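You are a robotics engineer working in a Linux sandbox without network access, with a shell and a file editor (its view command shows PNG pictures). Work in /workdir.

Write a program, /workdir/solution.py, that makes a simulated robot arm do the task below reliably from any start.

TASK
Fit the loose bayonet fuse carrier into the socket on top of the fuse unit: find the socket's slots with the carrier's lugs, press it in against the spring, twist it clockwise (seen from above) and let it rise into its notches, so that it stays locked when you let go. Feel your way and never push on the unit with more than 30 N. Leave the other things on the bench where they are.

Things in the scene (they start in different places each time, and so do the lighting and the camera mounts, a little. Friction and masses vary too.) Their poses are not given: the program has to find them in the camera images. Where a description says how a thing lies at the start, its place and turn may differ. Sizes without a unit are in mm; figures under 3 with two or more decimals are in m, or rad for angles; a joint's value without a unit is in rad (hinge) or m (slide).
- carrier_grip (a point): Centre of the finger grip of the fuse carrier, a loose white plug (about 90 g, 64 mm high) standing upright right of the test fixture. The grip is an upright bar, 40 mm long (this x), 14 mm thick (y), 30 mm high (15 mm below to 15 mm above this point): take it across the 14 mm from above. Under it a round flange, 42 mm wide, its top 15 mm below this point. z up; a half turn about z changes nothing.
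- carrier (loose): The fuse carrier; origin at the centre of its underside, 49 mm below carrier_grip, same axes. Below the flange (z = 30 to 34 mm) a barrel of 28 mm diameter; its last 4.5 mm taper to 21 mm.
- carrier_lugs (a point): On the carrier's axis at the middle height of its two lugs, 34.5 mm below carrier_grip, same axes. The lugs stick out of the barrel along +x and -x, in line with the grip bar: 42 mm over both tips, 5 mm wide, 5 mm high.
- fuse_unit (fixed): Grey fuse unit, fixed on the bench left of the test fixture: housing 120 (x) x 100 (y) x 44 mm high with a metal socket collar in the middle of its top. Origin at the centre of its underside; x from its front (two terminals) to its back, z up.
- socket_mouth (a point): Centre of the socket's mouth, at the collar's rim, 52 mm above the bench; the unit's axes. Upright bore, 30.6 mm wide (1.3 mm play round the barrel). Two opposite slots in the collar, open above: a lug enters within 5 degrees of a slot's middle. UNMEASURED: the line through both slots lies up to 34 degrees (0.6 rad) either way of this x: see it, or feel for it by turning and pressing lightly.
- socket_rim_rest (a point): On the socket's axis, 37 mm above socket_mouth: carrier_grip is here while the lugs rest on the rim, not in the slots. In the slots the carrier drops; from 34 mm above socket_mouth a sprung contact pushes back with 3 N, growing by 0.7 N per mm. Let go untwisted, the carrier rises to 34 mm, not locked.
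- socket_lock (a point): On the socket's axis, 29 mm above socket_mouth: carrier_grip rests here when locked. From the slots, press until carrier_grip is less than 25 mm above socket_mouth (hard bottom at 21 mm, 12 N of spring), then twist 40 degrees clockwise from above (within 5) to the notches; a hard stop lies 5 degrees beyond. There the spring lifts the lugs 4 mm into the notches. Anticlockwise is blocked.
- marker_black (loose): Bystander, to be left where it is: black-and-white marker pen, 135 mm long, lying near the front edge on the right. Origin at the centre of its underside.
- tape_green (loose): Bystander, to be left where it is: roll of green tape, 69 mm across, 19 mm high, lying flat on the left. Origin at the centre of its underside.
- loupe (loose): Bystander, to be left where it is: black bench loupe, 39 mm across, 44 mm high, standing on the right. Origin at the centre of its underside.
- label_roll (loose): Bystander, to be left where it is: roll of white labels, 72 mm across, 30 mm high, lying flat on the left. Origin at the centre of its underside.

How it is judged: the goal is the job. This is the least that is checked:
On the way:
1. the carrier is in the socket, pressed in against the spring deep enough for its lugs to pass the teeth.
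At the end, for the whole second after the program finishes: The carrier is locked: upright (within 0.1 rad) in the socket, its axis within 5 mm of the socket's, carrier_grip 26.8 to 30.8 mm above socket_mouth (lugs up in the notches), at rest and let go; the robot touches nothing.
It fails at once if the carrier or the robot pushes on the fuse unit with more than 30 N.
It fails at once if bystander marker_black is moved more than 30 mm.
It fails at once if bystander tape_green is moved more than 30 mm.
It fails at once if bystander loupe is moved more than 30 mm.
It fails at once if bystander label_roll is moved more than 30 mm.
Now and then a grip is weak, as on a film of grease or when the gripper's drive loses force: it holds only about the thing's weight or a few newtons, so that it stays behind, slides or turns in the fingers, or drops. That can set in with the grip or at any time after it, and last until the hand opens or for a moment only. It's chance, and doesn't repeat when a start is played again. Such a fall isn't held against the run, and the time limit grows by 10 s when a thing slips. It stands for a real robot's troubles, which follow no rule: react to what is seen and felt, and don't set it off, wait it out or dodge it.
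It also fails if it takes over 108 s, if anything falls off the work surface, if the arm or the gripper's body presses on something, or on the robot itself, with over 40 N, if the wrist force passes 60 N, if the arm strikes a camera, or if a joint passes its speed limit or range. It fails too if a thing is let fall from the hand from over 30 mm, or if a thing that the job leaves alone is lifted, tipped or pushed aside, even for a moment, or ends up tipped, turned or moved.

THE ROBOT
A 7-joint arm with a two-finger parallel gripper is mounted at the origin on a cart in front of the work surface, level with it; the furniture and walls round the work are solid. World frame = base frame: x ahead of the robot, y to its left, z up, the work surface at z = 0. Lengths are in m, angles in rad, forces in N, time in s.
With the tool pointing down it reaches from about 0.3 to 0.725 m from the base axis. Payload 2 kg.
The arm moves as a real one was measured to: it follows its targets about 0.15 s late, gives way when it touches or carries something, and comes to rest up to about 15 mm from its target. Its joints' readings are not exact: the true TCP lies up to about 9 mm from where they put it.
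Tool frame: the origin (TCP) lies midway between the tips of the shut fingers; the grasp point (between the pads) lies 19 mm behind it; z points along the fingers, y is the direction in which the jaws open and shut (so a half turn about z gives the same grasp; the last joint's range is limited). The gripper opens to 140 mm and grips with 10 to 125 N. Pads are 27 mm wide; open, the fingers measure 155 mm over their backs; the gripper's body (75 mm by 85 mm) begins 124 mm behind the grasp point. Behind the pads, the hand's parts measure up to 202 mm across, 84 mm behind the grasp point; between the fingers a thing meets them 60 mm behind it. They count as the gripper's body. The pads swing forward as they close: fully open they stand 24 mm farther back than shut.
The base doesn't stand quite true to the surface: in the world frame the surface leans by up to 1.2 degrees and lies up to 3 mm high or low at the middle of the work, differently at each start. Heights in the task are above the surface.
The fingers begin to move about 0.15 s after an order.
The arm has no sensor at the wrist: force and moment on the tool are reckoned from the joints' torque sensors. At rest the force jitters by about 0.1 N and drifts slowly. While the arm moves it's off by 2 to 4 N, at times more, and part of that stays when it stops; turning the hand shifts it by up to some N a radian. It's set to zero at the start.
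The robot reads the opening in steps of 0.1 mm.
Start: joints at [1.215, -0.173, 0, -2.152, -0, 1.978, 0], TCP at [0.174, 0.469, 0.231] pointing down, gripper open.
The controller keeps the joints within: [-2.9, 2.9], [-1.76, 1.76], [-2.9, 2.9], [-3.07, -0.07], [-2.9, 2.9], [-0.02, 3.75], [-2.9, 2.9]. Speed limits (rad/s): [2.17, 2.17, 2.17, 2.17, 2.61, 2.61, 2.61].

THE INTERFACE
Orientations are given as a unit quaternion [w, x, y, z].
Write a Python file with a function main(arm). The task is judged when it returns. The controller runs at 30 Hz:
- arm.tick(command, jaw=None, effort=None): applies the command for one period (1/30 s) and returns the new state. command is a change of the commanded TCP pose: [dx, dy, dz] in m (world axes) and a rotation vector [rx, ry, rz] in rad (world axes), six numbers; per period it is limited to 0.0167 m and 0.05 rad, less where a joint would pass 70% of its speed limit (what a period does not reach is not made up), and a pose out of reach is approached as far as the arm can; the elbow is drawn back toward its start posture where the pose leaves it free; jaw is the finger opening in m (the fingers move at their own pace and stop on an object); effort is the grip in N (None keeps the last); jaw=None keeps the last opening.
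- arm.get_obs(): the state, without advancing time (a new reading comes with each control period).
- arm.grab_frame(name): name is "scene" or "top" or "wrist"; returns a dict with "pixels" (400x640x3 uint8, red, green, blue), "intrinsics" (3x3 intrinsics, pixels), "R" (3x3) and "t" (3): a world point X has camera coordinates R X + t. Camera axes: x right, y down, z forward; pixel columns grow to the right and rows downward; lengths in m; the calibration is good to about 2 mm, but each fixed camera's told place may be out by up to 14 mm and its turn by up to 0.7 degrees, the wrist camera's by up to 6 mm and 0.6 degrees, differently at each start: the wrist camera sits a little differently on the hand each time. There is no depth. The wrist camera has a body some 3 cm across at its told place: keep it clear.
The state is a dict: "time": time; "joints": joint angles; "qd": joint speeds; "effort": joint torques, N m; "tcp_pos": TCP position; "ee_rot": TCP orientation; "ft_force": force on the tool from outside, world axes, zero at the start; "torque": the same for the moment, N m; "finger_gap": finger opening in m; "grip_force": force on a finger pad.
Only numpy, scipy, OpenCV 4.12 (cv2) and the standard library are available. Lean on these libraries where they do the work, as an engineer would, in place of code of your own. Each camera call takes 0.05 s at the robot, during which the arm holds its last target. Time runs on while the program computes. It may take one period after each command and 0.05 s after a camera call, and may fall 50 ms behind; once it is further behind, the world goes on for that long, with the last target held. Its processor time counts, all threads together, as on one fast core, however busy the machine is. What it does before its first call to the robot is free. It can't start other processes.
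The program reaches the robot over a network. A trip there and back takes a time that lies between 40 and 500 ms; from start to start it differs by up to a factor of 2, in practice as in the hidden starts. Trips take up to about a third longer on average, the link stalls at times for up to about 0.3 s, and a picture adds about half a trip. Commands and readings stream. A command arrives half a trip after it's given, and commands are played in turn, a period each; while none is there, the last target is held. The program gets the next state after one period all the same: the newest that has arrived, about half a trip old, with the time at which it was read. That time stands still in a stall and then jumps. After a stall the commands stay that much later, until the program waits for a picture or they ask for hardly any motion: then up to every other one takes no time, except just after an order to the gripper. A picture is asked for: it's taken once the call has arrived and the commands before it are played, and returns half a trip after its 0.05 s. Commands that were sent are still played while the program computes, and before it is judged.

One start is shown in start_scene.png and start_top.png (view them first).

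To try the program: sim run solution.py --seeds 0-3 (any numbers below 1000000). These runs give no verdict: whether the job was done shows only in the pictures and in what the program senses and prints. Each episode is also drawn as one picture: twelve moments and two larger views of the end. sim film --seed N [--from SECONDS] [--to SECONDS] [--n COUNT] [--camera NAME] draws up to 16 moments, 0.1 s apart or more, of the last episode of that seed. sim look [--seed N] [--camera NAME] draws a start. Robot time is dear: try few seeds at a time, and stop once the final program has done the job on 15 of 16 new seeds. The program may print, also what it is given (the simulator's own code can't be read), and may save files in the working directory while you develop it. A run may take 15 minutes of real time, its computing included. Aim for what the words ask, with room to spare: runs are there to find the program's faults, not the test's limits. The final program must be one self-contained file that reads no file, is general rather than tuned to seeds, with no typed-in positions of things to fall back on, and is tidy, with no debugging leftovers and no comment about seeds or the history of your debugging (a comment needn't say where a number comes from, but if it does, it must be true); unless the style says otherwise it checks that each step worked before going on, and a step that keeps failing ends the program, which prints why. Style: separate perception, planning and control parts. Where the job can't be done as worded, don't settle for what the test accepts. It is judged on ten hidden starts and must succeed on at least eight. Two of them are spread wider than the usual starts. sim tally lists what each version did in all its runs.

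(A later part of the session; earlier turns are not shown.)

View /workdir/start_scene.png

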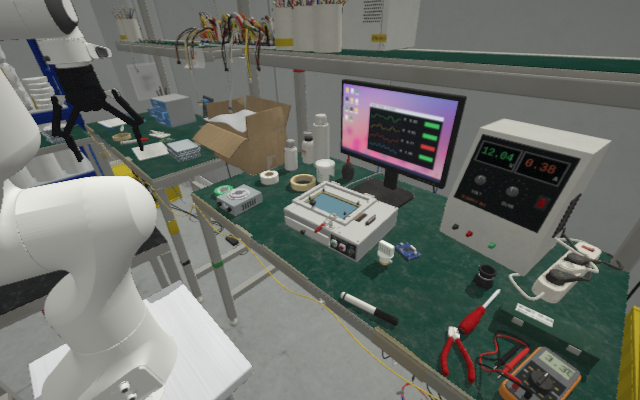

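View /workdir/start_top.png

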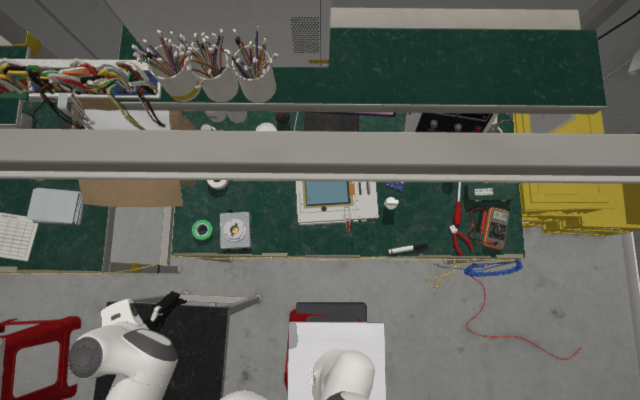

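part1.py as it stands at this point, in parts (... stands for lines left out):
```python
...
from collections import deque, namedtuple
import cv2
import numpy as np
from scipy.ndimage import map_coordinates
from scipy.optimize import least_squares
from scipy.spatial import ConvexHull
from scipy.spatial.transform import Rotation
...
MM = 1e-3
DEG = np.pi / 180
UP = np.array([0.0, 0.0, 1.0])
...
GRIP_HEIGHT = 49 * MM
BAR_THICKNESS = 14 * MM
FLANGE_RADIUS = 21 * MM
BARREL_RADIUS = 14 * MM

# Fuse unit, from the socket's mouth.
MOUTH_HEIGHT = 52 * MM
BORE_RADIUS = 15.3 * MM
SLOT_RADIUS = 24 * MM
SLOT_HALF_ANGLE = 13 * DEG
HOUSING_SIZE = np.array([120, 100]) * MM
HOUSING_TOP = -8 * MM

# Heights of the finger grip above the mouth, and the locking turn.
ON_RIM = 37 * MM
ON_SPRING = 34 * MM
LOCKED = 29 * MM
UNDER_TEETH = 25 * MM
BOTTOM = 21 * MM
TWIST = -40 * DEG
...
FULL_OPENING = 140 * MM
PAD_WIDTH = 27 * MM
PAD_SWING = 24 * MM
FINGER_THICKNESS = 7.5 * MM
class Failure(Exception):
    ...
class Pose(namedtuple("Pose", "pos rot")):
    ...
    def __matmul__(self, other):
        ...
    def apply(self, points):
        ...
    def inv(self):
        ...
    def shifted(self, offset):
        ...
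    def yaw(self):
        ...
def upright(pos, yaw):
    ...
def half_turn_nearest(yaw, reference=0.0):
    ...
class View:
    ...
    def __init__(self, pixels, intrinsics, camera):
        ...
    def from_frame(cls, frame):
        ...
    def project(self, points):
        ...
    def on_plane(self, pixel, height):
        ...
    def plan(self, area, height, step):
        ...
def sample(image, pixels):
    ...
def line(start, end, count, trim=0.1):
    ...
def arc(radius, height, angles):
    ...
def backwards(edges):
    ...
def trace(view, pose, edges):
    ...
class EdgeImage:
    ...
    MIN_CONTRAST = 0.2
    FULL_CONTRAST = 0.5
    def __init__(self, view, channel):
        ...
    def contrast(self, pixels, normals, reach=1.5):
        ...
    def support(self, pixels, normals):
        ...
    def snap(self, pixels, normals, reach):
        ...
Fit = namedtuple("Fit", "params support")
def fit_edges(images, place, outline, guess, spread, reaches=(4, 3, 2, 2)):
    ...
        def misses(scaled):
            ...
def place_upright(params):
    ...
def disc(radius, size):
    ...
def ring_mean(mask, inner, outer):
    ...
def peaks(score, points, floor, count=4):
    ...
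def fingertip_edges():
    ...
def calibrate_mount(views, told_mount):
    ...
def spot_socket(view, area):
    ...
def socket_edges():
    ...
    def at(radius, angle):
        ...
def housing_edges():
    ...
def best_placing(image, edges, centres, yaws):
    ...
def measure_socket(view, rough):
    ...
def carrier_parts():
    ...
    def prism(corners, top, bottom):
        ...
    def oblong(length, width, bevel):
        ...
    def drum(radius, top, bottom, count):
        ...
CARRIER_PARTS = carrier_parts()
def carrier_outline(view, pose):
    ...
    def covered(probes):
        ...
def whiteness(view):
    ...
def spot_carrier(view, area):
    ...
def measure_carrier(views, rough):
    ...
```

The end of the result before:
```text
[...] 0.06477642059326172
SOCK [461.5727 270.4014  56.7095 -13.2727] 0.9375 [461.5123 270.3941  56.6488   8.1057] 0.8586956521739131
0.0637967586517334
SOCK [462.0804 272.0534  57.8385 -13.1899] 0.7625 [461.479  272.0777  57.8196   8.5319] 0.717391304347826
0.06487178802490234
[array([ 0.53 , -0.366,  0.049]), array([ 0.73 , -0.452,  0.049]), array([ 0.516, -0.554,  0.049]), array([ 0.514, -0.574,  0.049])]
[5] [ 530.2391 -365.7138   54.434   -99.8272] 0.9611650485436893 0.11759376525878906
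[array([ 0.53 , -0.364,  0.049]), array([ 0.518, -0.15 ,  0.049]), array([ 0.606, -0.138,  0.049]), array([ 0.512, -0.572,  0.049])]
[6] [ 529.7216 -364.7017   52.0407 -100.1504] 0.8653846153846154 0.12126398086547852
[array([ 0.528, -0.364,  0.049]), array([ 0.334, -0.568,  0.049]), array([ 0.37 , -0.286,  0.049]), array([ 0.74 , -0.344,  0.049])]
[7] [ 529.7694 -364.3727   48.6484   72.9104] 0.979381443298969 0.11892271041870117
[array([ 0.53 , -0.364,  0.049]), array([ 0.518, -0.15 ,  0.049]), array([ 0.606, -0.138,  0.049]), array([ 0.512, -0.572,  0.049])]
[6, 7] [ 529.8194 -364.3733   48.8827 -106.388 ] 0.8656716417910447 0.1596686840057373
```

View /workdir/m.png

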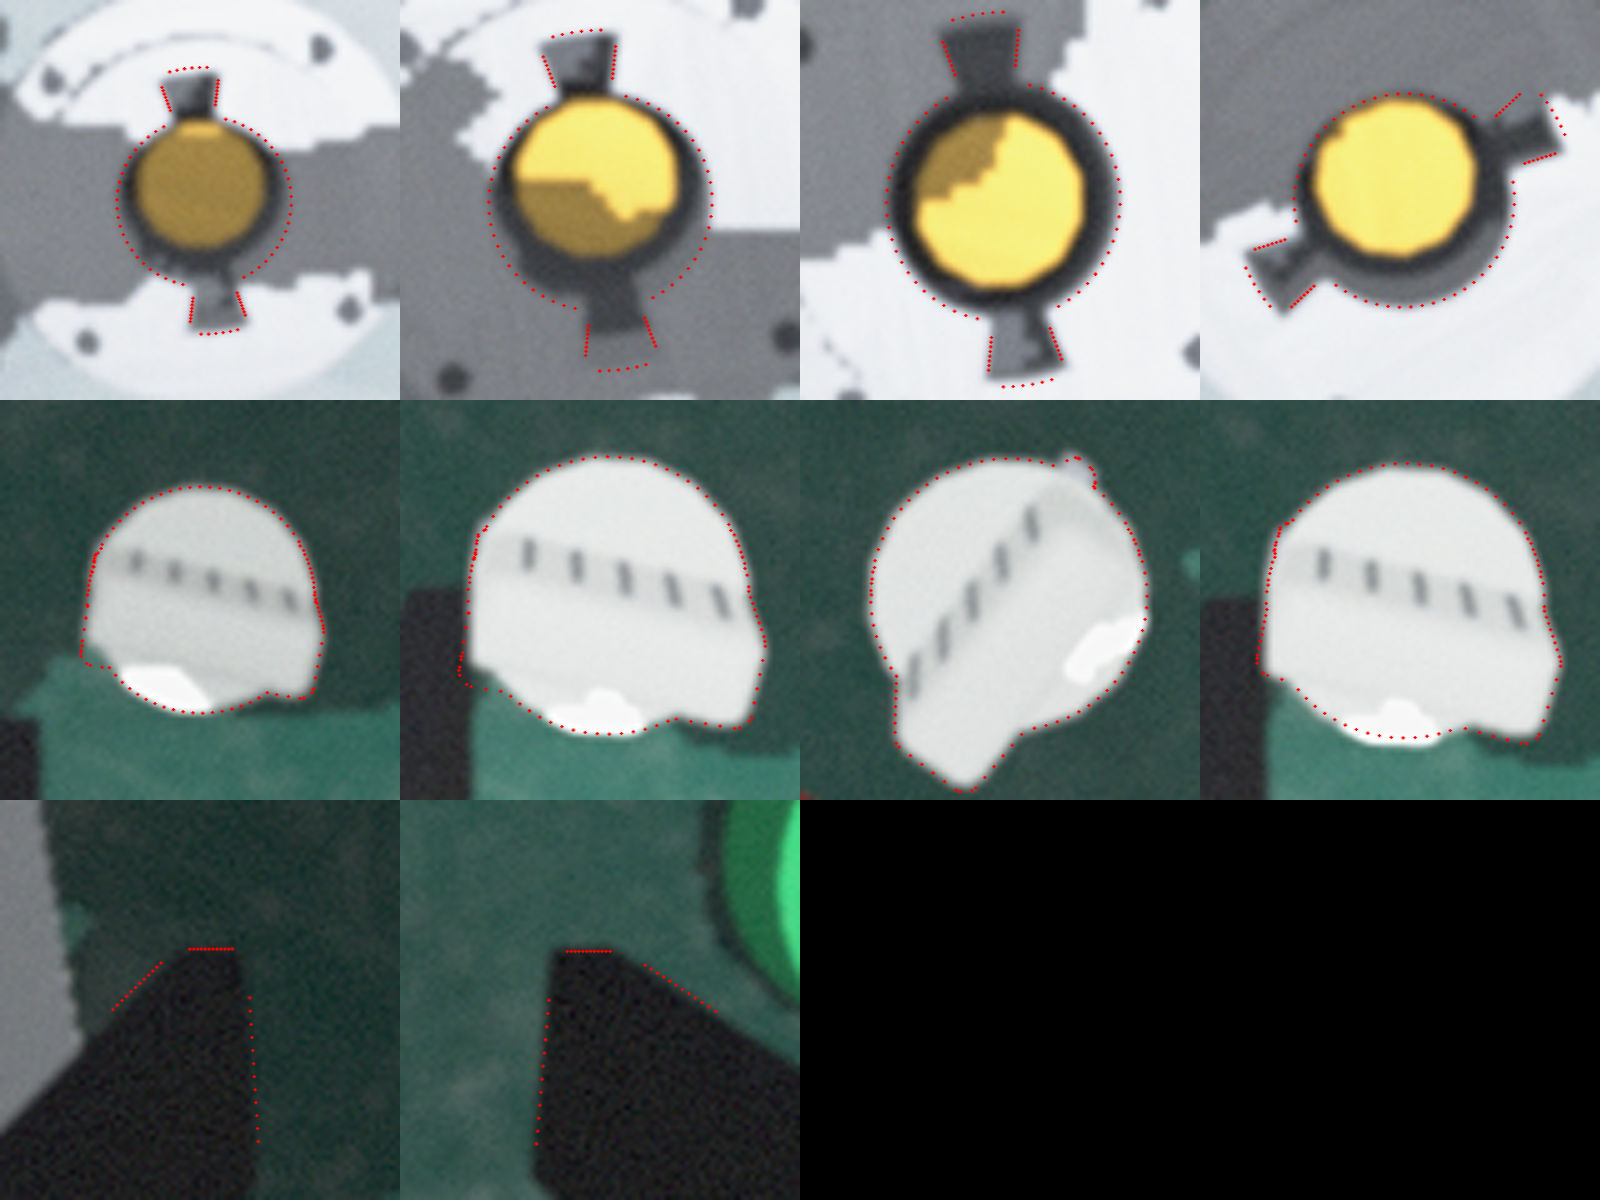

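```bash
cd /workdir; sed -i 's/SLOT_RADIUS = 24 /SLOT_RADIUS = 23.3 /' part1.py; cat > part2.py <<'E'


def measure_held(view, hand, expected):
    """The carrier's pose in the tool frame, looked for near the expected one, and the fit's support."""
    def place(params):
        return hand @ expected.shifted(params)

    def unhidden(view, pose):
        edges = carrier_outline(view, pose)
        return edges[edges[:, 0, 2] < -14 * MM]

    fit = fit_edges([whiteness(view)], place, unhidden, [0, 0, 0], [4 * MM, 4 * MM, 1.5 * MM], reaches=(8, 4, 2, 2))
    return expected.shifted(fit.params), fit.support


HAND_DOWN = Rotation.from_rotvec([np.pi, 0, 0])
PERIOD = 1 / 30
TRAVEL_HEIGHT = 0.17


def hand_at(pos, yaw):
    return Pose(np.array(pos, float), upright(pos, yaw).rot * HAND_DOWN)


def camera_over(point, yaw, height, mount):
    """Hand pose, at the given height, that puts the wrist camera straight above a point."""
    offset = hand_at([0, 0, 0], yaw).apply(mount.pos)
    return hand_at([*(point - offset)[:2], height], yaw)


def difference(goal, pose):
    return np.r_[goal.pos - pose.pos, (goal.rot * pose.rot.inv()).as_rotvec()]


def nudged(pose, change):
    return Pose(pose.pos + change[:3], Rotation.from_rotvec(change[3:]) * pose.rot)


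ALL = np.ones(6)
NONE = np.zeros(6)
SIDEWAYS = np.array([1, 1, 0, 1, 1, 1.0])


class Robot:
    TRIM_RATE = 1.6
    TRIM_LIMIT = np.array([20 * MM] * 3 + [4 * DEG] * 3)

    def __init__(self, arm):
        self.arm = arm
        self.states = deque([arm.get_obs()], maxlen=8)
        self.aim = self.sent = self.pose
        self.trim = np.zeros(6)
        self.mount = None

    @property
    def state(self):
        return self.states[-1]

    @property
    def pose(self):
        return Pose(np.array(self.state["tcp_pos"]), Rotation.from_quat(np.roll(self.state["ee_rot"], -1)))

    @property
    def force(self):
        return np.mean([s["ft_force"] for s in list(self.states)[-3:]], axis=0)

    def step(self, aim=None, trimmed=NONE, **gripper):
        self.aim = aim or self.aim
        self.trim = np.clip(self.trim + trimmed * self.TRIM_RATE * PERIOD * difference(self.aim, self.pose),
                            -self.TRIM_LIMIT, self.TRIM_LIMIT)
        target = nudged(self.aim, self.trim)
        self.states.append(self.arm.tick(difference(target, self.sent), **gripper))
        self.sent = target

    def wait(self, seconds, trimmed=NONE):
        for _ in range(round(seconds / PERIOD)):
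            self.step(trimmed=trimmed)

    def move(self, goal, speed=0.25, turn_rate=0.9, trimmed=NONE):
        start, change = self.aim, difference(goal, self.aim)
        seconds = max(0.4 + 1.5 * np.linalg.norm(change[:3]) / speed, 0.4 + 1.5 * np.linalg.norm(change[3:]) / turn_rate)
        for u in np.linspace(0, 1, round(seconds / PERIOD) + 1)[1:]:
            self.step(nudged(start, change * u * u * (3 - 2 * u)), trimmed)

    def rest(self):
        self.wait(0.4)
        for _ in range(60):
            if max(np.abs(s["qd"]).max() for s in list(self.states)[-3:]) < 0.02:
                break
            self.step()

    def settle(self, tolerance=0.8 * MM, seconds=3.0):
        self.rest()
        good = 0
        for _ in range(round(seconds / PERIOD)):
            self.step(trimmed=ALL)
            error = difference(self.aim, self.pose)
            good = good + 1 if np.abs(error[:3]).max() < tolerance and np.abs(error[3:]).max() < 0.5 * DEG else 0
            if good >= 5:
                break

    def look(self):
        self.rest()
        view = View.from_frame(self.arm.grab_frame("wrist"))
        self.step()
        if self.mount is None:
            self.told = self.mount = self.pose.inv() @ view.camera
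        hand = view.camera @ self.told.inv()
        return View(view.pixels, view.intrinsics, hand @ self.mount), hand


def main(arm):
    S=[1e3,1e3,1e3,1/DEG]
    r = Robot(arm)
    def say(*a): print(round(r.state['time'],1),*a)
    def err(n): say(n,difference(r.aim,r.pose)*([1e3]*3+[1/DEG]*3),r.trim*([1e3]*3+[1/DEG]*3))
    rough = spot_socket(View.from_frame(arm.grab_frame("top")), [(0.3, 0.75), (-0.1, 0.6)])
    v0,_ = r.look()
    r.move(camera_over(rough, 0, TRAVEL_HEIGHT, r.mount))
    v1,_ = r.look()
    socket = measure_socket(v1, rough)
    r.move(hand_at([0.55, -0.28, TRAVEL_HEIGHT], 0),speed=.35)
    v2,h = r.look()
    r.mount = calibrate_mount([v0,v1,v2], r.told); say('mount',r.told.pos*1e3,(r.mount.pos-r.told.pos)*1e3)
    v2 = View(v2.pixels,v2.intrinsics,h@r.mount)
    c = spot_carrier(v2,[(0.35,0.72),(-0.5,0)])
    f = measure_carrier([v2],c[0]); say(f.params*S,f.support)
    yaw = half_turn_nearest(f.params[3],-0.3)
    r.step(jaw=0.07)
    r.move(camera_over(f.params[:3], yaw, 0.10, r.mount))
    va,_ = r.look()
    r.move(hand_at([*f.params[:2],0.095], yaw))
    vb,_ = r.look()
    for vs in ([va],[vb],[va,vb]):
        g = fit_edges([whiteness(v) for v in vs],place_upright,carrier_outline,f.params,[5*MM,5*MM,10*MM,30*DEG],(6,4,3,2)); say(g.params*S,g.support)
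    carrier = upright(g.params[:3],half_turn_nearest(g.params[3],yaw))
    grasp = hand_at(carrier.pos-12*MM*UP,carrier.yaw)
    r.step(jaw=0.04)
    r.move(grasp.shifted(35*MM*UP)); r.rest()
    r.move(grasp.shifted(4*MM*UP),speed=.04,trimmed=SIDEWAYS); r.rest(); err('pre')
    r.aim=grasp; r.settle(); err('grasp')
    r.step(jaw=0.0,effort=60); r.wait(1.2); say(r.state['finger_gap'],r.state['grip_force'],r.force); err('closed')
    exp = r.pose.inv()@carrier
    r.move(grasp.shifted(50*MM*UP),speed=.1)
    v,h = r.look()
    held,sup = measure_held(v,h,exp); say('held',exp.pos*1e3,held.pos*1e3,sup)
    held = Pose(held.pos,HAND_DOWN)
    r.move(hand_at([*grasp.pos[:2],TRAVEL_HEIGHT],carrier.yaw))
    yaw = half_turn_nearest(socket.yaw,0.5)
    r.move(camera_over(socket.pos,yaw,TRAVEL_HEIGHT,r.mount))
    r.move(camera_over(socket.pos,yaw,0.115,r.mount))
    v,h = r.look()
    socket = measure_socket(v,socket.pos)
    socket = upright(socket.pos,half_turn_nearest(socket.yaw,yaw))
    def at(height,turn=0): return upright(socket.pos+height*UP,socket.yaw+turn)@held.inv()
    r.move(at(62*MM)); r.settle(); err('hover'); r.look()
    f0=r.force; t0=r.state['torque']
    def line_(n):
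        c=r.pose@held; a=nudged(r.aim,r.trim)@held
        say(n,'cmd %.1f'%((a.pos[2]-socket.pos[2])*1e3),difference(c,socket)*([1e3]*3+[1/DEG]*3),r.force-f0,r.state['torque']-t0,r.state['finger_gap'],round(r.state['grip_force']))
    z=62*MM
    for i in range(400):
        z-=(12 if z>40*MM else 6)*MM*PERIOD
        r.step(at(z),SIDEWAYS*(z>44*MM))
        if i%8==0: line_('down')
        if (r.force-f0)[2]>17: break
    r.wait(.6); line_('bottom')
    for i in range(70):
        r.step(at(z,-min(i,60)/60*43*DEG))
        if i%6==0: line_('twist')
    r.wait(.5); line_('tw')
    r.move(at(z,-41*DEG))
    for i in range(300):
        z+=8*MM*PERIOD
        r.step(at(z,-41*DEG))
        if i%8==0: line_('up')
        if (r.force-f0)[2]<-4: break
    r.wait(.5); line_('tug')
    r.move(at(z-6*MM,-41*DEG)); r.wait(.5); line_('relax')
    r.step(jaw=.06); r.wait(1); line_('open')
    r.move(at(80*MM,-41*DEG)); r.look()
    r.move(camera_over(socket.pos,socket.yaw-41*DEG,0.11,r.mount)); r.look()
E
cat > rec.py <<'E'


_main = main
def main(arm):
    import pickle, os, traceback, glob
    np.set_printoptions(precision=1,suppress=True,linewidth=200)
    class W:
        log=[];fr=[]
        def get_obs(s): return arm.get_obs()
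        def tick(s,c,**k):
            o=arm.tick(c,**k); s.log.append((np.array(c),k,o)); return o
        def grab_frame(s,n):
            f=arm.grab_frame(n); s.fr.append((n,f,arm.get_obs())); return f
    w=W()
    try: _main(w)
    except Exception: print(traceback.format_exc())
    name='d/run_%08x.pkl'%(int(w.fr[0][1]['pixels'].astype(int).sum()))
    pickle.dump((w.log,w.fr),open(name,'wb')); print(name)
E
cat part1.py part2.py rec.py > dev.py; sim run dev.py --seeds 1
```

```text
seed 1: ran (60.99 s, 0.27 s of it while the program computed)
  peaks (forces smoothed over 0.04 s; joint_speed as a share of its limit): {'wrist_N': 23.43, 'joint_speed': 0.26}
  printed:
    SOCK [531.3 320.2  51.8  13.4] 0.9625 [531.2 320.2  51.8   0.5] 0.9891304347826086
    12.3 mount [ -68.2   12.4 -223.2] [-3.7 -4.   0.8]
    12.3 [ 582.9 -313.4   52.6   31.2] 0.9805825242718447
    16.4 [ 582.4 -313.    50.1   29.1] 0.8977272727272727
    16.4 [ 581.7 -312.7   50.1   29.5] 0.9423076923076923
    16.4 [ 582.  -312.8   49.6   30.1] 0.8848167539267016
    19.4 pre [-1.  -0.5 -1.8 -0.   0.1 -0. ] [ 4.8 -6.1  0.  -0.9 -0.9 -0. ]
    21.1 grasp [-0.3 -0.3 -0.4 -0.1  0.1  0. ] [ 3.3 -6.6 -2.1 -1.  -0.7 -0. ]
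    22.3 0.011716 61.355385028036686 [-1.5 -0.7  2.7]
    22.3 closed [-1.4  0.7 -0.9  0.1  0.2  0. ] [ 3.3 -6.6 -2.1 -1.  -0.7 -0. ]
    24.2 held [ -0.8  -1.3 -11.1] [ -0.9  -0.2 -13. ] 0.7160493827160493
    SOCK [526.  323.5  50.7  13.2] 0.9625 [526.  323.4  50.7   0.1] 1.0
    35.5 hover [0.1 0.1 0.1 0.  0.  0.3] [-0.7  4.5  4.6  1.6 -1.  -0.8]
    36.3 down cmd 66.2 [-0.5  0.5 62.1  0.1 -0.  -0.4] [-0. -0.  0.] [ 0. -0.  0.] 0.011716 61
    36.5 down cmd 63.0 [-0.5  0.4 62.   0.1 -0.  -0.4] [-0.1  0.   0. ] [0. 0. 0.] 0.011716 61
    36.8 down cmd 59.8 [-1.3 -0.2 59.9  0.1 -0.  -0.4] [0.2 0.4 0.8] [ 0.  -0.1  0.1] 0.011716 61
    37.1 down cmd 56.6 [-2.  -0.8 57.7  0.1 -0.1 -0.4] [0.1 0.2 1.5] [-0.  -0.1  0. ] 0.011716 61
    37.3 down cmd 53.4 [-2.5 -1.2 55.9  0.1 -0.1 -0.4] [0.2 0.6 1.3] [-0.  -0.1  0. ] 0.011716 61
    37.6 down cmd 50.2 [-2.9 -1.5 54.3  0.1 -0.1 -0.4] [0.4 0.7 1.3] [-0.  -0.1  0.1] 0.011716 61
    37.9 down cmd 47.0 [-2.5 -1.3 51.3  0.1 -0.1 -0.4] [-0.   0.8  1.1] [ 0.  -0.1  0.1] 0.011716 61
    38.1 down cmd 44.0 [-1.2 -0.4 48.4  0.2 -0.3 -0.4] [0.3 1.3 1.4] [ 0.1 -0.2  0.1] 0.011716 61
    38.4 down cmd 42.4 [-0.8 -0.1 45.6  0.2 -0.3 -0.4] [0.8 0.7 1.1] [ 0.1 -0.2  0. ] 0.011716 61
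    38.7 down cmd 40.8 [-0.7 -0.1 43.2  0.2 -0.2 -0.4] [0.9 1.  1. ] [ 0.1 -0.2  0.1] 0.011716 61
    38.9 down cmd 39.2 [-0.7 -0.1 42.1  0.1 -0.2 -0.4] [0.9 1.  1.2] [ 0.1 -0.2  0.1] 0.011716 61
    39.2 down cmd 37.6 [-0.6 -0.1 40.3  0.1 -0.2 -0.4] [0.8 1.3 1.5] [ 0.1 -0.2  0.1] 0.011716 61
    39.5 down cmd 36.0 [-0.6 -0.1 38.8  0.1 -0.2 -0.4] [0.6 1.2 1.5] [ 0.1 -0.2  0.1] 0.011716 61
    39.7 down cmd 34.4 [-0.6 -0.1 37.8  0.1 -0.2 -0.4] [0.3 1.2 3.2] [-0.  -0.   0.1] 0.011716 61
    40.0 down cmd 32.8 [-0.6 -0.1 37.7  0.1 -0.2 -0.4] [0.1 1.3 3.7] [-0.  -0.   0.1] 0.011716 61
    40.3 down cmd 31.2 [-0.6 -0.1 37.5  0.1 -0.2 -0.4] [-0.   1.2  4.3] [-0.   0.   0.1] 0.011716 61
    40.5 down cmd 29.6 [-0.6 -0.2 36.6  0.1 -0.2 -0.4] [-0.3  1.4  5.1] [-0.   0.   0.1] 0.011716 61
    40.8 down cmd 28.0 [-0.6 -0.2 35.7  0.1 -0.2 -0.4] [-0.2  1.3  5.7] [-0.   0.1  0.1] 0.011716 62
    41.1 down cmd 26.4 [-0.7 -0.2 34.8  0.1 -0.2 -0.4] [0.1 1.3 6.4] [-0.1  0.1  0.1] 0.011716 62
    41.3 down cmd 24.8 [-0.7 -0.2 33.9  0.1 -0.2 -0.4] [-0.   1.4  7.3] [-0.1  0.1  0.2] 0.011716 62
    41.6 down cmd 23.2 [-0.7 -0.2 33.   0.1 -0.2 -0.4] [-0.4  1.6  8. ] [-0.1  0.2  0.1] 0.011716 62
    41.9 down cmd 21.6 [-0.7 -0.2 32.   0.1 -0.2 -0.4] [-0.7  1.   8.9] [-0.1  0.2  0.1] 0.011716 62
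    42.1 down cmd 20.0 [-0.7 -0.2 31.1  0.1 -0.3 -0.4] [-0.7  1.2  9.5] [-0.2  0.2  0.1] 0.011716 62
    42.4 down cmd 18.4 [-0.6 -0.1 30.2  0.1 -0.3 -0.4] [-0.8  1.1 10.1] [-0.1  0.2  0.1] 0.011716 62
    42.7 down cmd 16.8 [-0.4 -0.  29.3  0.2 -0.3 -0.4] [-1.1  1.2 10.3] [-0.2  0.3  0.1] 0.011716 62
    42.9 down cmd 15.2 [-0.4 -0.  28.4  0.2 -0.3 -0.4] [-1.6  0.7 10.6] [-0.2  0.4  0.1] 0.011716 62
    43.2 down cmd 13.6 [-0.4 -0.  27.5  0.2 -0.3 -0.4] [-1.8  0.9 11.3] [-0.2  0.4  0.1] 0.011716 62
    43.5 down cmd 12.0 [-0.4 -0.  26.5  0.2 -0.3 -0.4] [-1.7  0.9 11.8] [-0.2  0.4  0.1] 0.011716 63
    43.7 down cmd 10.4 [-0.5 -0.  25.6  0.2 -0.3 -0.4] [-1.4  0.6 12. ] [-0.2  0.5  0.1] 0.011716 63
    44.0 down cmd 8.8 [-0.5 -0.  24.7  0.2 -0.3 -0.4] [-1.4  0.2 12.9] [-0.3  0.5  0.1] 0.011716 63
    44.3 down cmd 7.2 [-0.2  0.1 24.4  0.2 -0.4 -0.4] [-1.5  0.1 14.3] [-0.3  0.6  0.1] 0.011716 63
    44.5 down cmd 5.6 [-0.2  0.1 24.4  0.2 -0.4 -0.4] [-1.7  0.1 15.7] [-0.4  0.7  0.1] 0.011716 63
    44.8 down cmd 4.0 [-0.2  0.1 24.3  0.2 -0.4 -0.4] [-1.8 -0.2 17.1] [-0.4  0.8  0.1] 0.011716 64
    45.4 bottom cmd 4.0 [-0.2  0.1 24.2  0.2 -0.4 -0.4] [-2.2 -0.5 19.1] [-0.5  0.9  0.1] 0.011716 64
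    45.4 twist cmd 4.0 [-0.2  0.1 24.2  0.2 -0.4 -0.4] [-2.2 -0.5 19.1] [-0.5  0.9  0.1] 0.011716 64
    45.6 twist cmd 4.0 [-0.2  0.1 24.2  0.2 -0.4 -0.4] [-2.1 -0.5 19. ] [-0.5  0.9  0.1] 0.011716 64
    45.8 twist cmd 4.0 [-0.  -0.  24.2  0.4 -0.3 -1.1] [-1.9 -0.7 18.7] [-0.4  0.8  0.1] 0.011716 64
    46.0 twist cmd 4.0 [ 0.6  0.2 24.2  0.5 -0.4 -4.4] [-2.9 -0.2 18.4] [-0.5  0.7  0. ] 0.011716 64
    46.2 twist cmd 4.0 [ 0.7  0.4 24.2  0.5 -0.4 -8.8] [-3.3 -0.6 18.3] [-0.5  0.8 -0. ] 0.011716 64
    46.4 twist cmd 4.0 [  0.7   0.4  24.2   0.6  -0.3 -12.9] [-2.9 -0.6 19.4] [-0.5  0.8  0. ] 0.011716 64
    46.6 twist cmd 4.0 [  0.7   0.6  24.2   0.6  -0.3 -17.2] [-3.2 -1.  18.9] [-0.5  0.9 -0.1] 0.011716 64
    46.8 twist cmd 4.0 [  0.6   0.8  24.2   0.6  -0.3 -21.5] [-2.7 -0.5 19.9] [-0.6  1.   0. ] 0.011716 64
    47.0 twist cmd 4.0 [  0.6   0.9  24.2   0.6  -0.2 -25.9] [-3.8 -0.6 20.9] [-0.8  1.3  0. ] 0.011716 64
    47.2 twist cmd 4.0 [  0.6   0.9  24.2   0.6  -0.2 -30.1] [-4.6 -0.7 21.3] [-0.8  1.5 -0. ] 0.011716 64
    47.4 twist cmd 4.0 [  0.6   0.9  24.2   0.7  -0.2 -34.3] [-5.6 -1.2 22.1] [-1.   1.7 -0.1] 0.011716 64
    47.6 twist cmd 4.0 [  0.7   0.9  24.2   0.7  -0.2 -38.6] [-5.7 -1.6 23.4] [-1.1  1.8 -0.1] 0.011716 63
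    48.2 tw cmd 4.0 [  0.7   1.   24.2   0.7  -0.2 -41.7] [-5.3 -1.2 24.9] [-1.3  1.9  0.1] 0.011716 64
    48.7 up cmd 4.3 [  0.7   1.   24.2   0.7  -0.2 -41.7] [-5.4 -1.1 25. ] [-1.3  2.   0.1] 0.011716 63
    49.0 up cmd 6.4 [  0.7   1.   24.2   0.7  -0.2 -41.7] [-5.  -1.6 25. ] [-1.5  1.8  0. ] 0.011716 63
    49.3 up cmd 8.5 [  0.7   1.   24.3   0.7  -0.2 -41.7] [-4.7 -1.7 24.1] [-1.5  1.7  0. ] 0.011716 63
    49.5 up cmd 10.7 [  0.7   1.1  24.3   0.7  -0.2 -41.7] [-4.1 -1.8 22.1] [-1.5  1.5  0. ] 0.011716 63
    49.8 up cmd 12.8 [  0.7   1.1  24.4   0.7  -0.1 -41.7] [-3.8 -1.8 20.3] [-1.5  1.4  0. ] 0.011716 63
    50.1 up cmd 14.9 [  0.7   1.1  24.4   0.7  -0.1 -41.7] [-3.5 -1.8 18.6] [-1.5  1.2  0. ] 0.011716 63
    50.3 up cmd 17.1 [  0.7   1.1  24.5   0.8  -0.  -41.8] [-3.2 -1.9 16.8] [-1.5  1.1  0. ] 0.011716 63
    50.6 up cmd 19.2 [  0.8   1.1  24.6   0.8  -0.  -41.8] [-2.9 -1.8 15.2] [-1.5  0.9  0. ] 0.011716 63
    50.9 up cmd 21.3 [  0.8   1.1  24.6   0.8  -0.  -41.7] [-2.5 -1.6 13.4] [-1.4  0.8  0. ] 0.011716 62
    51.1 up cmd 23.5 [  0.9   1.2  25.1   0.8  -0.  -41.7] [-3.4 -2.  12.5] [-1.7  1.3  0. ] 0.011716 62
    51.4 up cmd 25.6 [  0.9   1.2  26.1   0.9  -0.  -41.7] [-3.8 -2.  11. ] [-1.6  1.2 -0. ] 0.011716 62
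    51.7 up cmd 27.7 [  0.9   1.2  27.4   0.9  -0.1 -41.7] [-3.8 -1.7  9.4] [-1.5  1.2 -0. ] 0.011716 62
    51.9 up cmd 29.9 [  0.9   1.2  28.6   0.9  -0.1 -41.6] [-3.5 -1.4  8.4] [-1.4  1.1  0. ] 0.011716 62
    52.2 up cmd 32.0 [  0.9   1.2  29.9   1.   -0.1 -41.6] [-3.3 -1.4  7.2] [-1.4  1.1 -0. ] 0.011716 62
    52.5 up cmd 34.1 [  0.9   1.2  31.1   1.   -0.1 -41.6] [-3.3 -1.5  6.2] [-1.3  1.  -0. ] 0.011716 62
    52.7 up cmd 36.3 [  0.9   1.2  32.3   1.   -0.1 -41.6] [-3.1 -1.2  5.4] [-1.3  1.  -0. ] 0.011716 62
    53.0 up cmd 38.4 [  0.9   1.3  32.9   1.   -0.1 -41.6] [-2.8 -0.8  3.3] [-1.2  0.8 -0. ] 0.011716 62
    53.3 up cmd 40.5 [  0.9   1.3  32.9   1.   -0.1 -41.6] [-2.7 -0.6  1.6] [-1.1  0.7 -0. ] 0.011716 61
    53.5 up cmd 42.7 [  0.9   1.3  33.    1.   -0.1 -41.5] [-2.3 -0.5 -0.4] [-1.1  0.6 -0.1] 0.011716 61
    53.8 up cmd 44.8 [  0.9   1.3  33.1   1.   -0.1 -41.5] [-2.1 -0.2 -2.6] [-1.   0.4 -0.1] 0.011716 61
    54.5 tug cmd 46.4 [  1.    1.4  33.2   1.   -0.1 -41.5] [-1.5  0.  -6.5] [-0.8  0.2 -0.1] 0.011716 60
    55.4 relax cmd 40.4 [  0.9   1.3  33.2   1.   -0.1 -41.5] [-1.3  0.3 -5.4] [-0.8  0.1 -0.1] 0.011716 61
    56.5 open cmd 40.4 [  3.5   6.1  37.1   1.5  -0.3 -41.3] [-1.9  3.   0.3] [ 0.1  0.1 -0.1] 0.059994 0
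    d/run_0478c37f.pkl
seed 1 drawn, picture: /workdir/pics/film_3_1.png
1 run
```

View /workdir/pics/film_3_1.png

```bash
cd /workdir; cat > show.py <<'E'
import pickle,cv2,numpy as np,sys
log,fr=pickle.load(open(sys.argv[1],'rb'))
c=[f['pixels'][...,::-1] for n,f,o in fr if n=='wrist']
ids=[int(a) for a in sys.argv[2:]] or range(len(c))
print(len(c))
c=[cv2.resize(c[i][40:300,210:470],None,fx=2,fy=2,interpolation=cv2.INTER_CUBIC) for i in ids]
while len(c)%3:c.append(c[0]*0)
cv2.imwrite('m.png',np.vstack([np.hstack(c[i:i+3]) for i in range(0,len(c),3)]))
E
python3 show.py d/run_0478c37f.pkl 1 2 3 4 5 6 7 8 9
```

View /workdir/m.png

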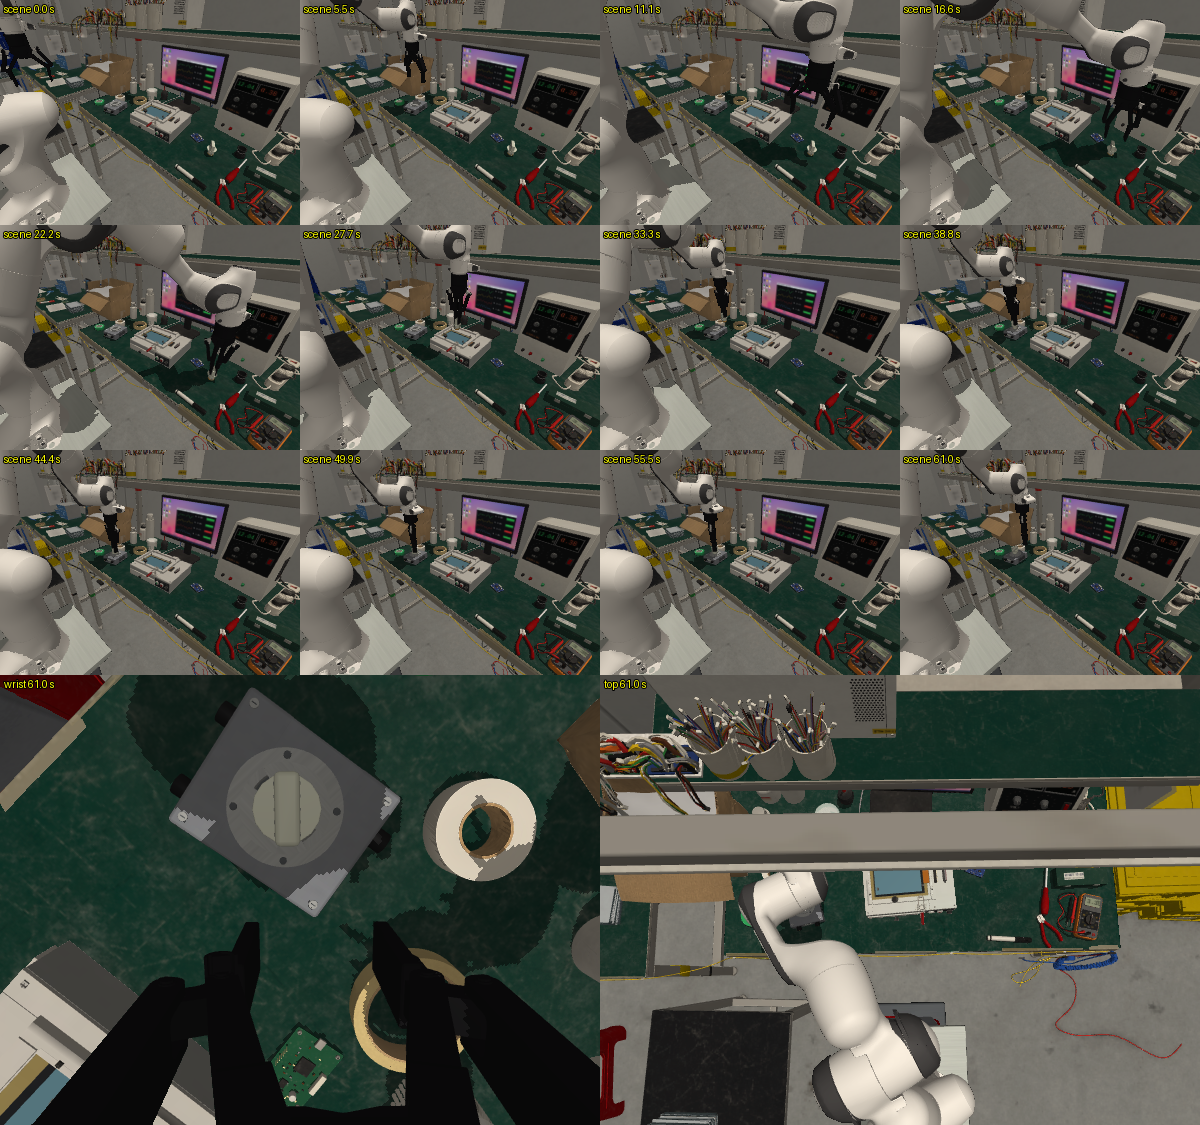

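```text
10
```

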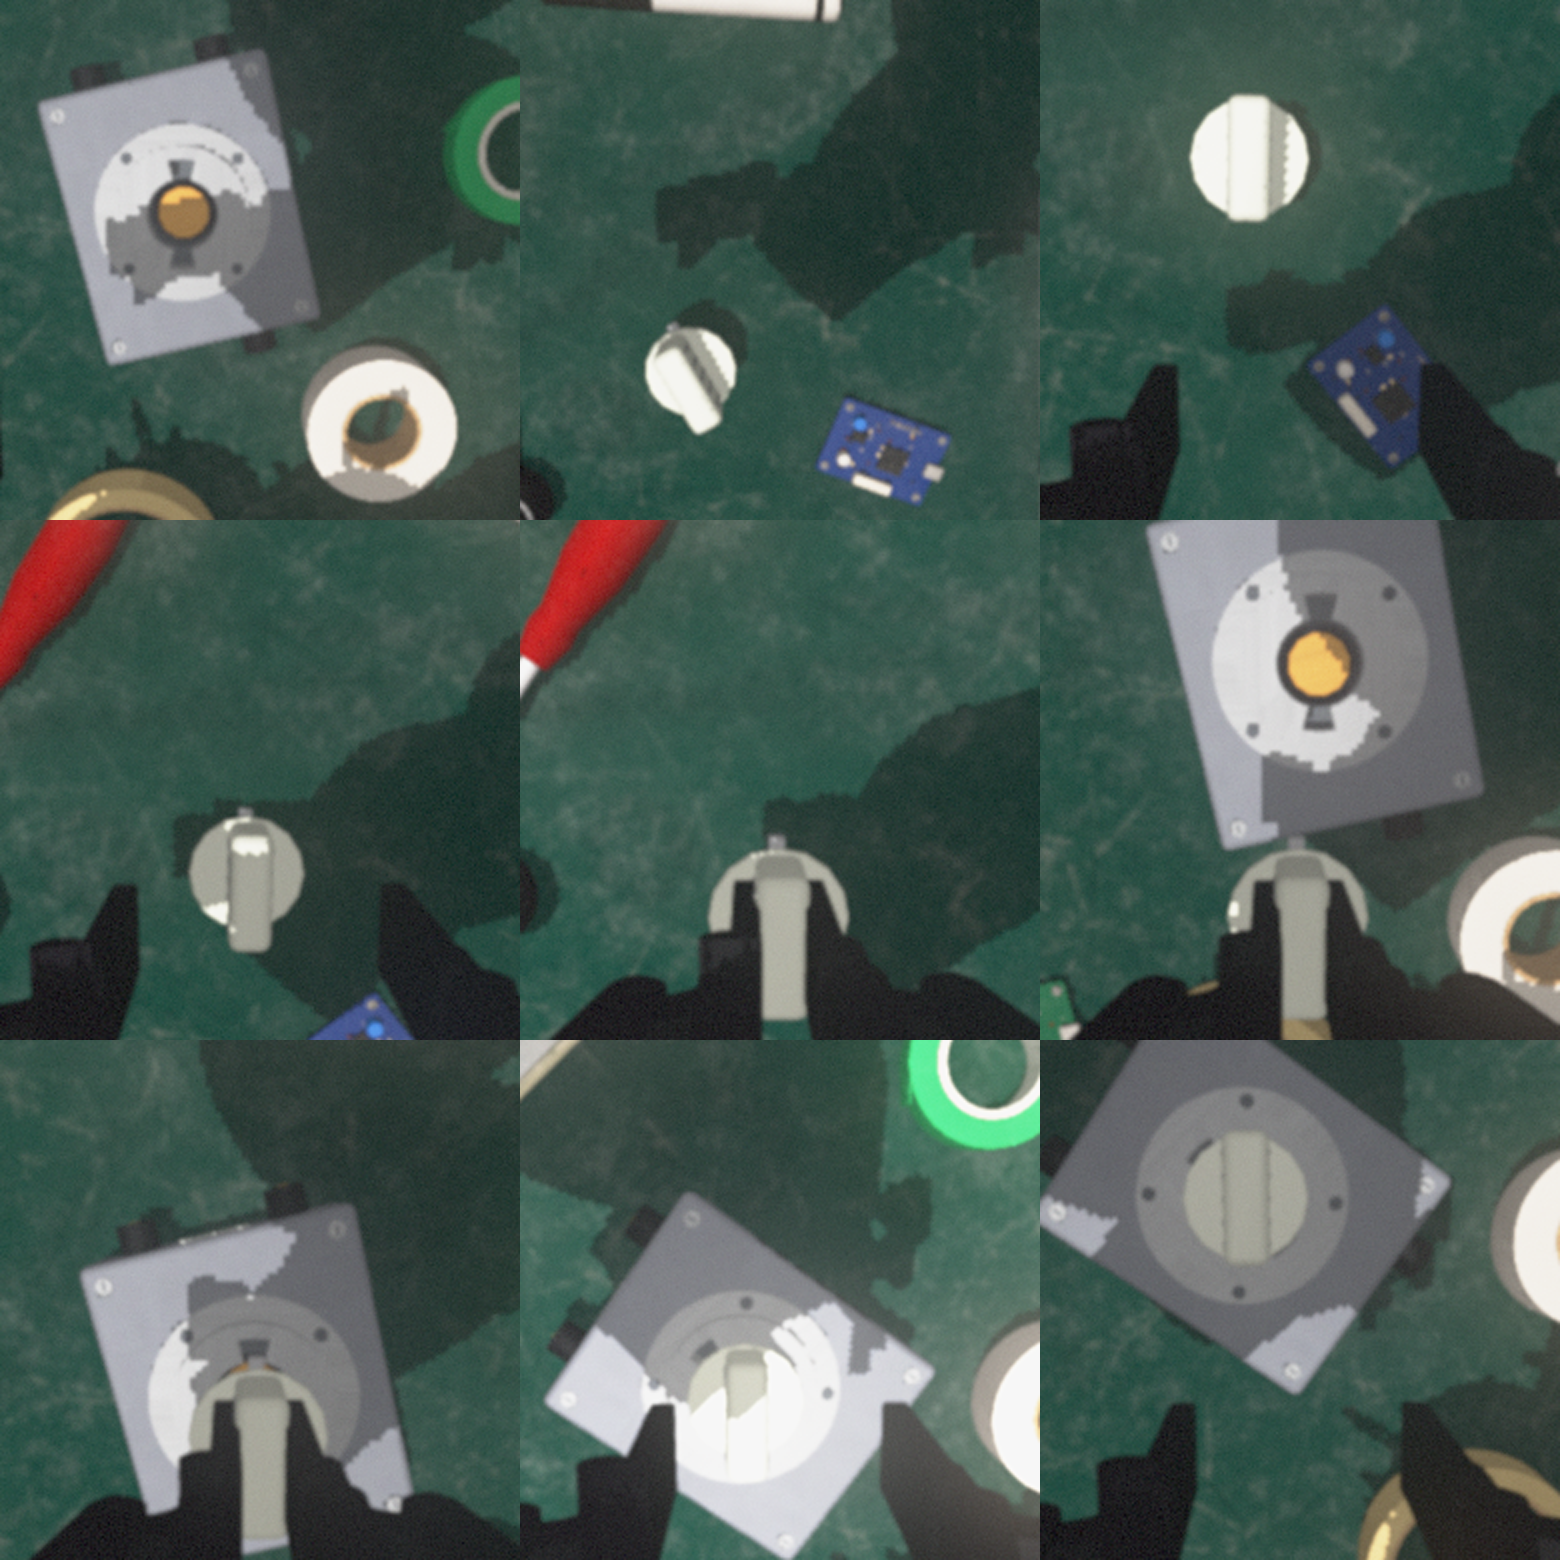

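```bash
cd /workdir; rm pics/look_*; for s in $(seq 100 139); do sim look --seed $s --camera top; done | sed 's/picture: //' > looks.txt; cat > t2.py <<'E'
from part1 import *
import pickle
np.set_printoptions(precision=3,suppress=True,linewidth=160)
o,F=pickle.load(open('d/p0.pkl','rb'))
T=View.from_frame(F['top']);S=View.from_frame(F['scene'])
for z in (.42,.43,.44,.45,.46,.47,.48):
    print(z,T.on_plane((400,99),z),S.on_plane((600,58.5),z),S.on_plane((400,50.5),z),'bottom',S.on_plane((600,92),z),S.on_plane((400,76),z))
print('psu',S.on_plane((439,223),0),S.on_plane((522,265),0))
print('fixture',[ (z,S.on_plane((355,233),z),T.on_plane((379,216),z)) for z in (.04,.05,.06,.07,.08)])
tiles=[]
for l in open('looks.txt'):
    im=cv2.imread(l.strip());v=View(np.ascontiguousarray(im[...,::-1]),T.intrinsics,T.camera)
    try: s=spot_socket(v,[(.3,.75),(-.1,.6)])
    except Failure: s=None
    print(s,spot_carrier(v,[(.35,.72),(-.5,-.1)])[:1]);tiles.append(im[160:265,170:490])
cv2.imwrite('m.png',np.vstack([np.hstack(tiles[i:i+4]) for i in range(0,40,4)]))
E
python3 t2.py
```

View /workdir/m.png

```text
0.42 [ 0.75  -0.147  0.42 ] [ 1.245 -0.439  0.42 ] [1.506 0.35  0.42 ] bottom [ 0.674 -0.479  0.42 ] [ 0.706 -0.106  0.42 ]
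0.43 [ 0.745 -0.145  0.43 ] [ 1.125 -0.444  0.43 ] [1.36  0.268 0.43 ] bottom [ 0.609 -0.48   0.43 ] [ 0.638 -0.144  0.43 ]
0.44 [ 0.741 -0.143  0.44 ] [ 1.005 -0.449  0.44 ] [1.214 0.186 0.44 ] bottom [ 0.545 -0.481  0.44 ] [ 0.57  -0.181  0.44 ]
0.45 [ 0.736 -0.141  0.45 ] [ 0.884 -0.454  0.45 ] [1.069 0.104 0.45 ] bottom [ 0.48  -0.482  0.45 ] [ 0.503 -0.218  0.45 ]
0.46 [ 0.732 -0.138  0.46 ] [ 0.764 -0.459  0.46 ] [0.923 0.022 0.46 ] bottom [ 0.416 -0.483  0.46 ] [ 0.435 -0.256  0.46 ]
0.47 [ 0.727 -0.136  0.47 ] [ 0.644 -0.464  0.47 ] [ 0.777 -0.06   0.47 ] bottom [ 0.351 -0.484  0.47 ] [ 0.367 -0.293  0.47 ]
0.48 [ 0.723 -0.134  0.48 ] [ 0.523 -0.469  0.48 ] [ 0.632 -0.141  0.48 ] bottom [ 0.286 -0.485  0.48 ] [ 0.3   -0.331  0.48 ]
psu [ 0.79  -0.241  0.   ] [ 0.743 -0.473  0.   ]
fixture [(0.04, array([ 0.539, -0.107,  0.04 ]), array([ 0.502, -0.139,  0.04 ])), (0.05, array([ 0.528, -0.115,  0.05 ]), array([ 0.501, -0.138,  0.05 ])), (0.06, array([ 0.517, -0.123,  0.06 ]), array([ 0.499, -0.136,  0.06 ])), (0.07, array([ 0.507, -0.131,  0.07 ]), array([ 0.498, -0.135,  0.07 ])), (0.08, array([ 0.496, -0.139,  0.08 ]), array([ 0.497, -0.133,  0.08 ]))]
[0.538 0.324 0.052] [array([ 0.588, -0.15 ,  0.049])]
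[0.518 0.24  0.052] [array([ 0.578, -0.164,  0.049])]
[0.506 0.256 0.052] [array([ 0.574, -0.35 ,  0.049])]
[0.5   0.374 0.052] [array([ 0.56 , -0.3  ,  0.049])]
[0.48  0.266 0.052] [array([ 0.458, -0.146,  0.049])]
[0.572 0.26  0.052] [array([ 0.494, -0.278,  0.049])]
[0.474 0.35  0.052] [array([ 0.612, -0.332,  0.049])]
[0.472 0.25  0.052] [array([ 0.542, -0.188,  0.049])]
[0.522 0.238 0.052] [array([ 0.55 , -0.25 ,  0.049])]
[0.442 0.388 0.052] [array([ 0.556, -0.212,  0.049])]
[0.564 0.342 0.052] [array([ 0.612, -0.328,  0.049])]
[0.454 0.224 0.052] [array([ 0.578, -0.266,  0.049])]
[0.474 0.29  0.052] [array([ 0.452, -0.188,  0.049])]
[0.492 0.356 0.052] [array([ 0.56 , -0.188,  0.049])]
[0.542 0.344 0.052] [array([ 0.488, -0.27 ,  0.049])]
[0.498 0.248 0.052] [array([ 0.582, -0.316,  0.049])]
[0.486 0.284 0.052] [array([ 0.446, -0.184,  0.049])]
[0.488 0.344 0.052] [array([ 0.558, -0.196,  0.049])]
[0.502 0.322 0.052] [array([ 0.52 , -0.226,  0.049])]
[0.474 0.258 0.052] [array([ 0.594, -0.23 ,  0.049])]
[0.574 0.328 0.052] [array([ 0.526, -0.306,  0.049])]
[0.488 0.272 0.052] [array([ 0.452, -0.29 ,  0.049])]
[0.53  0.262 0.052] [array([ 0.626, -0.274,  0.049])]
[0.538 0.322 0.052] [array([ 0.566, -0.196,  0.049])]
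[0.522 0.246 0.052] [array([ 0.516, -0.122,  0.049])]
[0.572 0.244 0.052] [array([ 0.578, -0.358,  0.049])]
[0.566 0.26  0.052] [array([ 0.504, -0.232,  0.049])]
[0.518 0.306 0.052] [array([ 0.546, -0.118,  0.049])]
[0.516 0.25  0.052] [array([ 0.452, -0.2  ,  0.049])]
[0.54  0.35  0.052] [array([ 0.702, -0.48 ,  0.049])]
[0.576 0.342 0.052] [array([ 0.63 , -0.318,  0.049])]
[0.61  0.354 0.052] [array([ 0.612, -0.262,  0.049])]
[0.502 0.29  0.052] [array([ 0.538, -0.294,  0.049])]
[0.494 0.224 0.052] [array([ 0.448, -0.268,  0.049])]
[0.55  0.336 0.052] [array([ 0.466, -0.302,  0.049])]
[0.53  0.328 0.052] [array([ 0.54 , -0.172,  0.049])]
[0.514 0.302 0.052] [array([ 0.438, -0.148,  0.049])]
[0.552 0.232 0.052] [array([ 0.532, -0.242,  0.049])]
[0.532 0.374 0.052] [array([ 0.416, -0.234,  0.049])]
[0.464 0.314 0.052] [array([ 0.414, -0.126,  0.049])]
```

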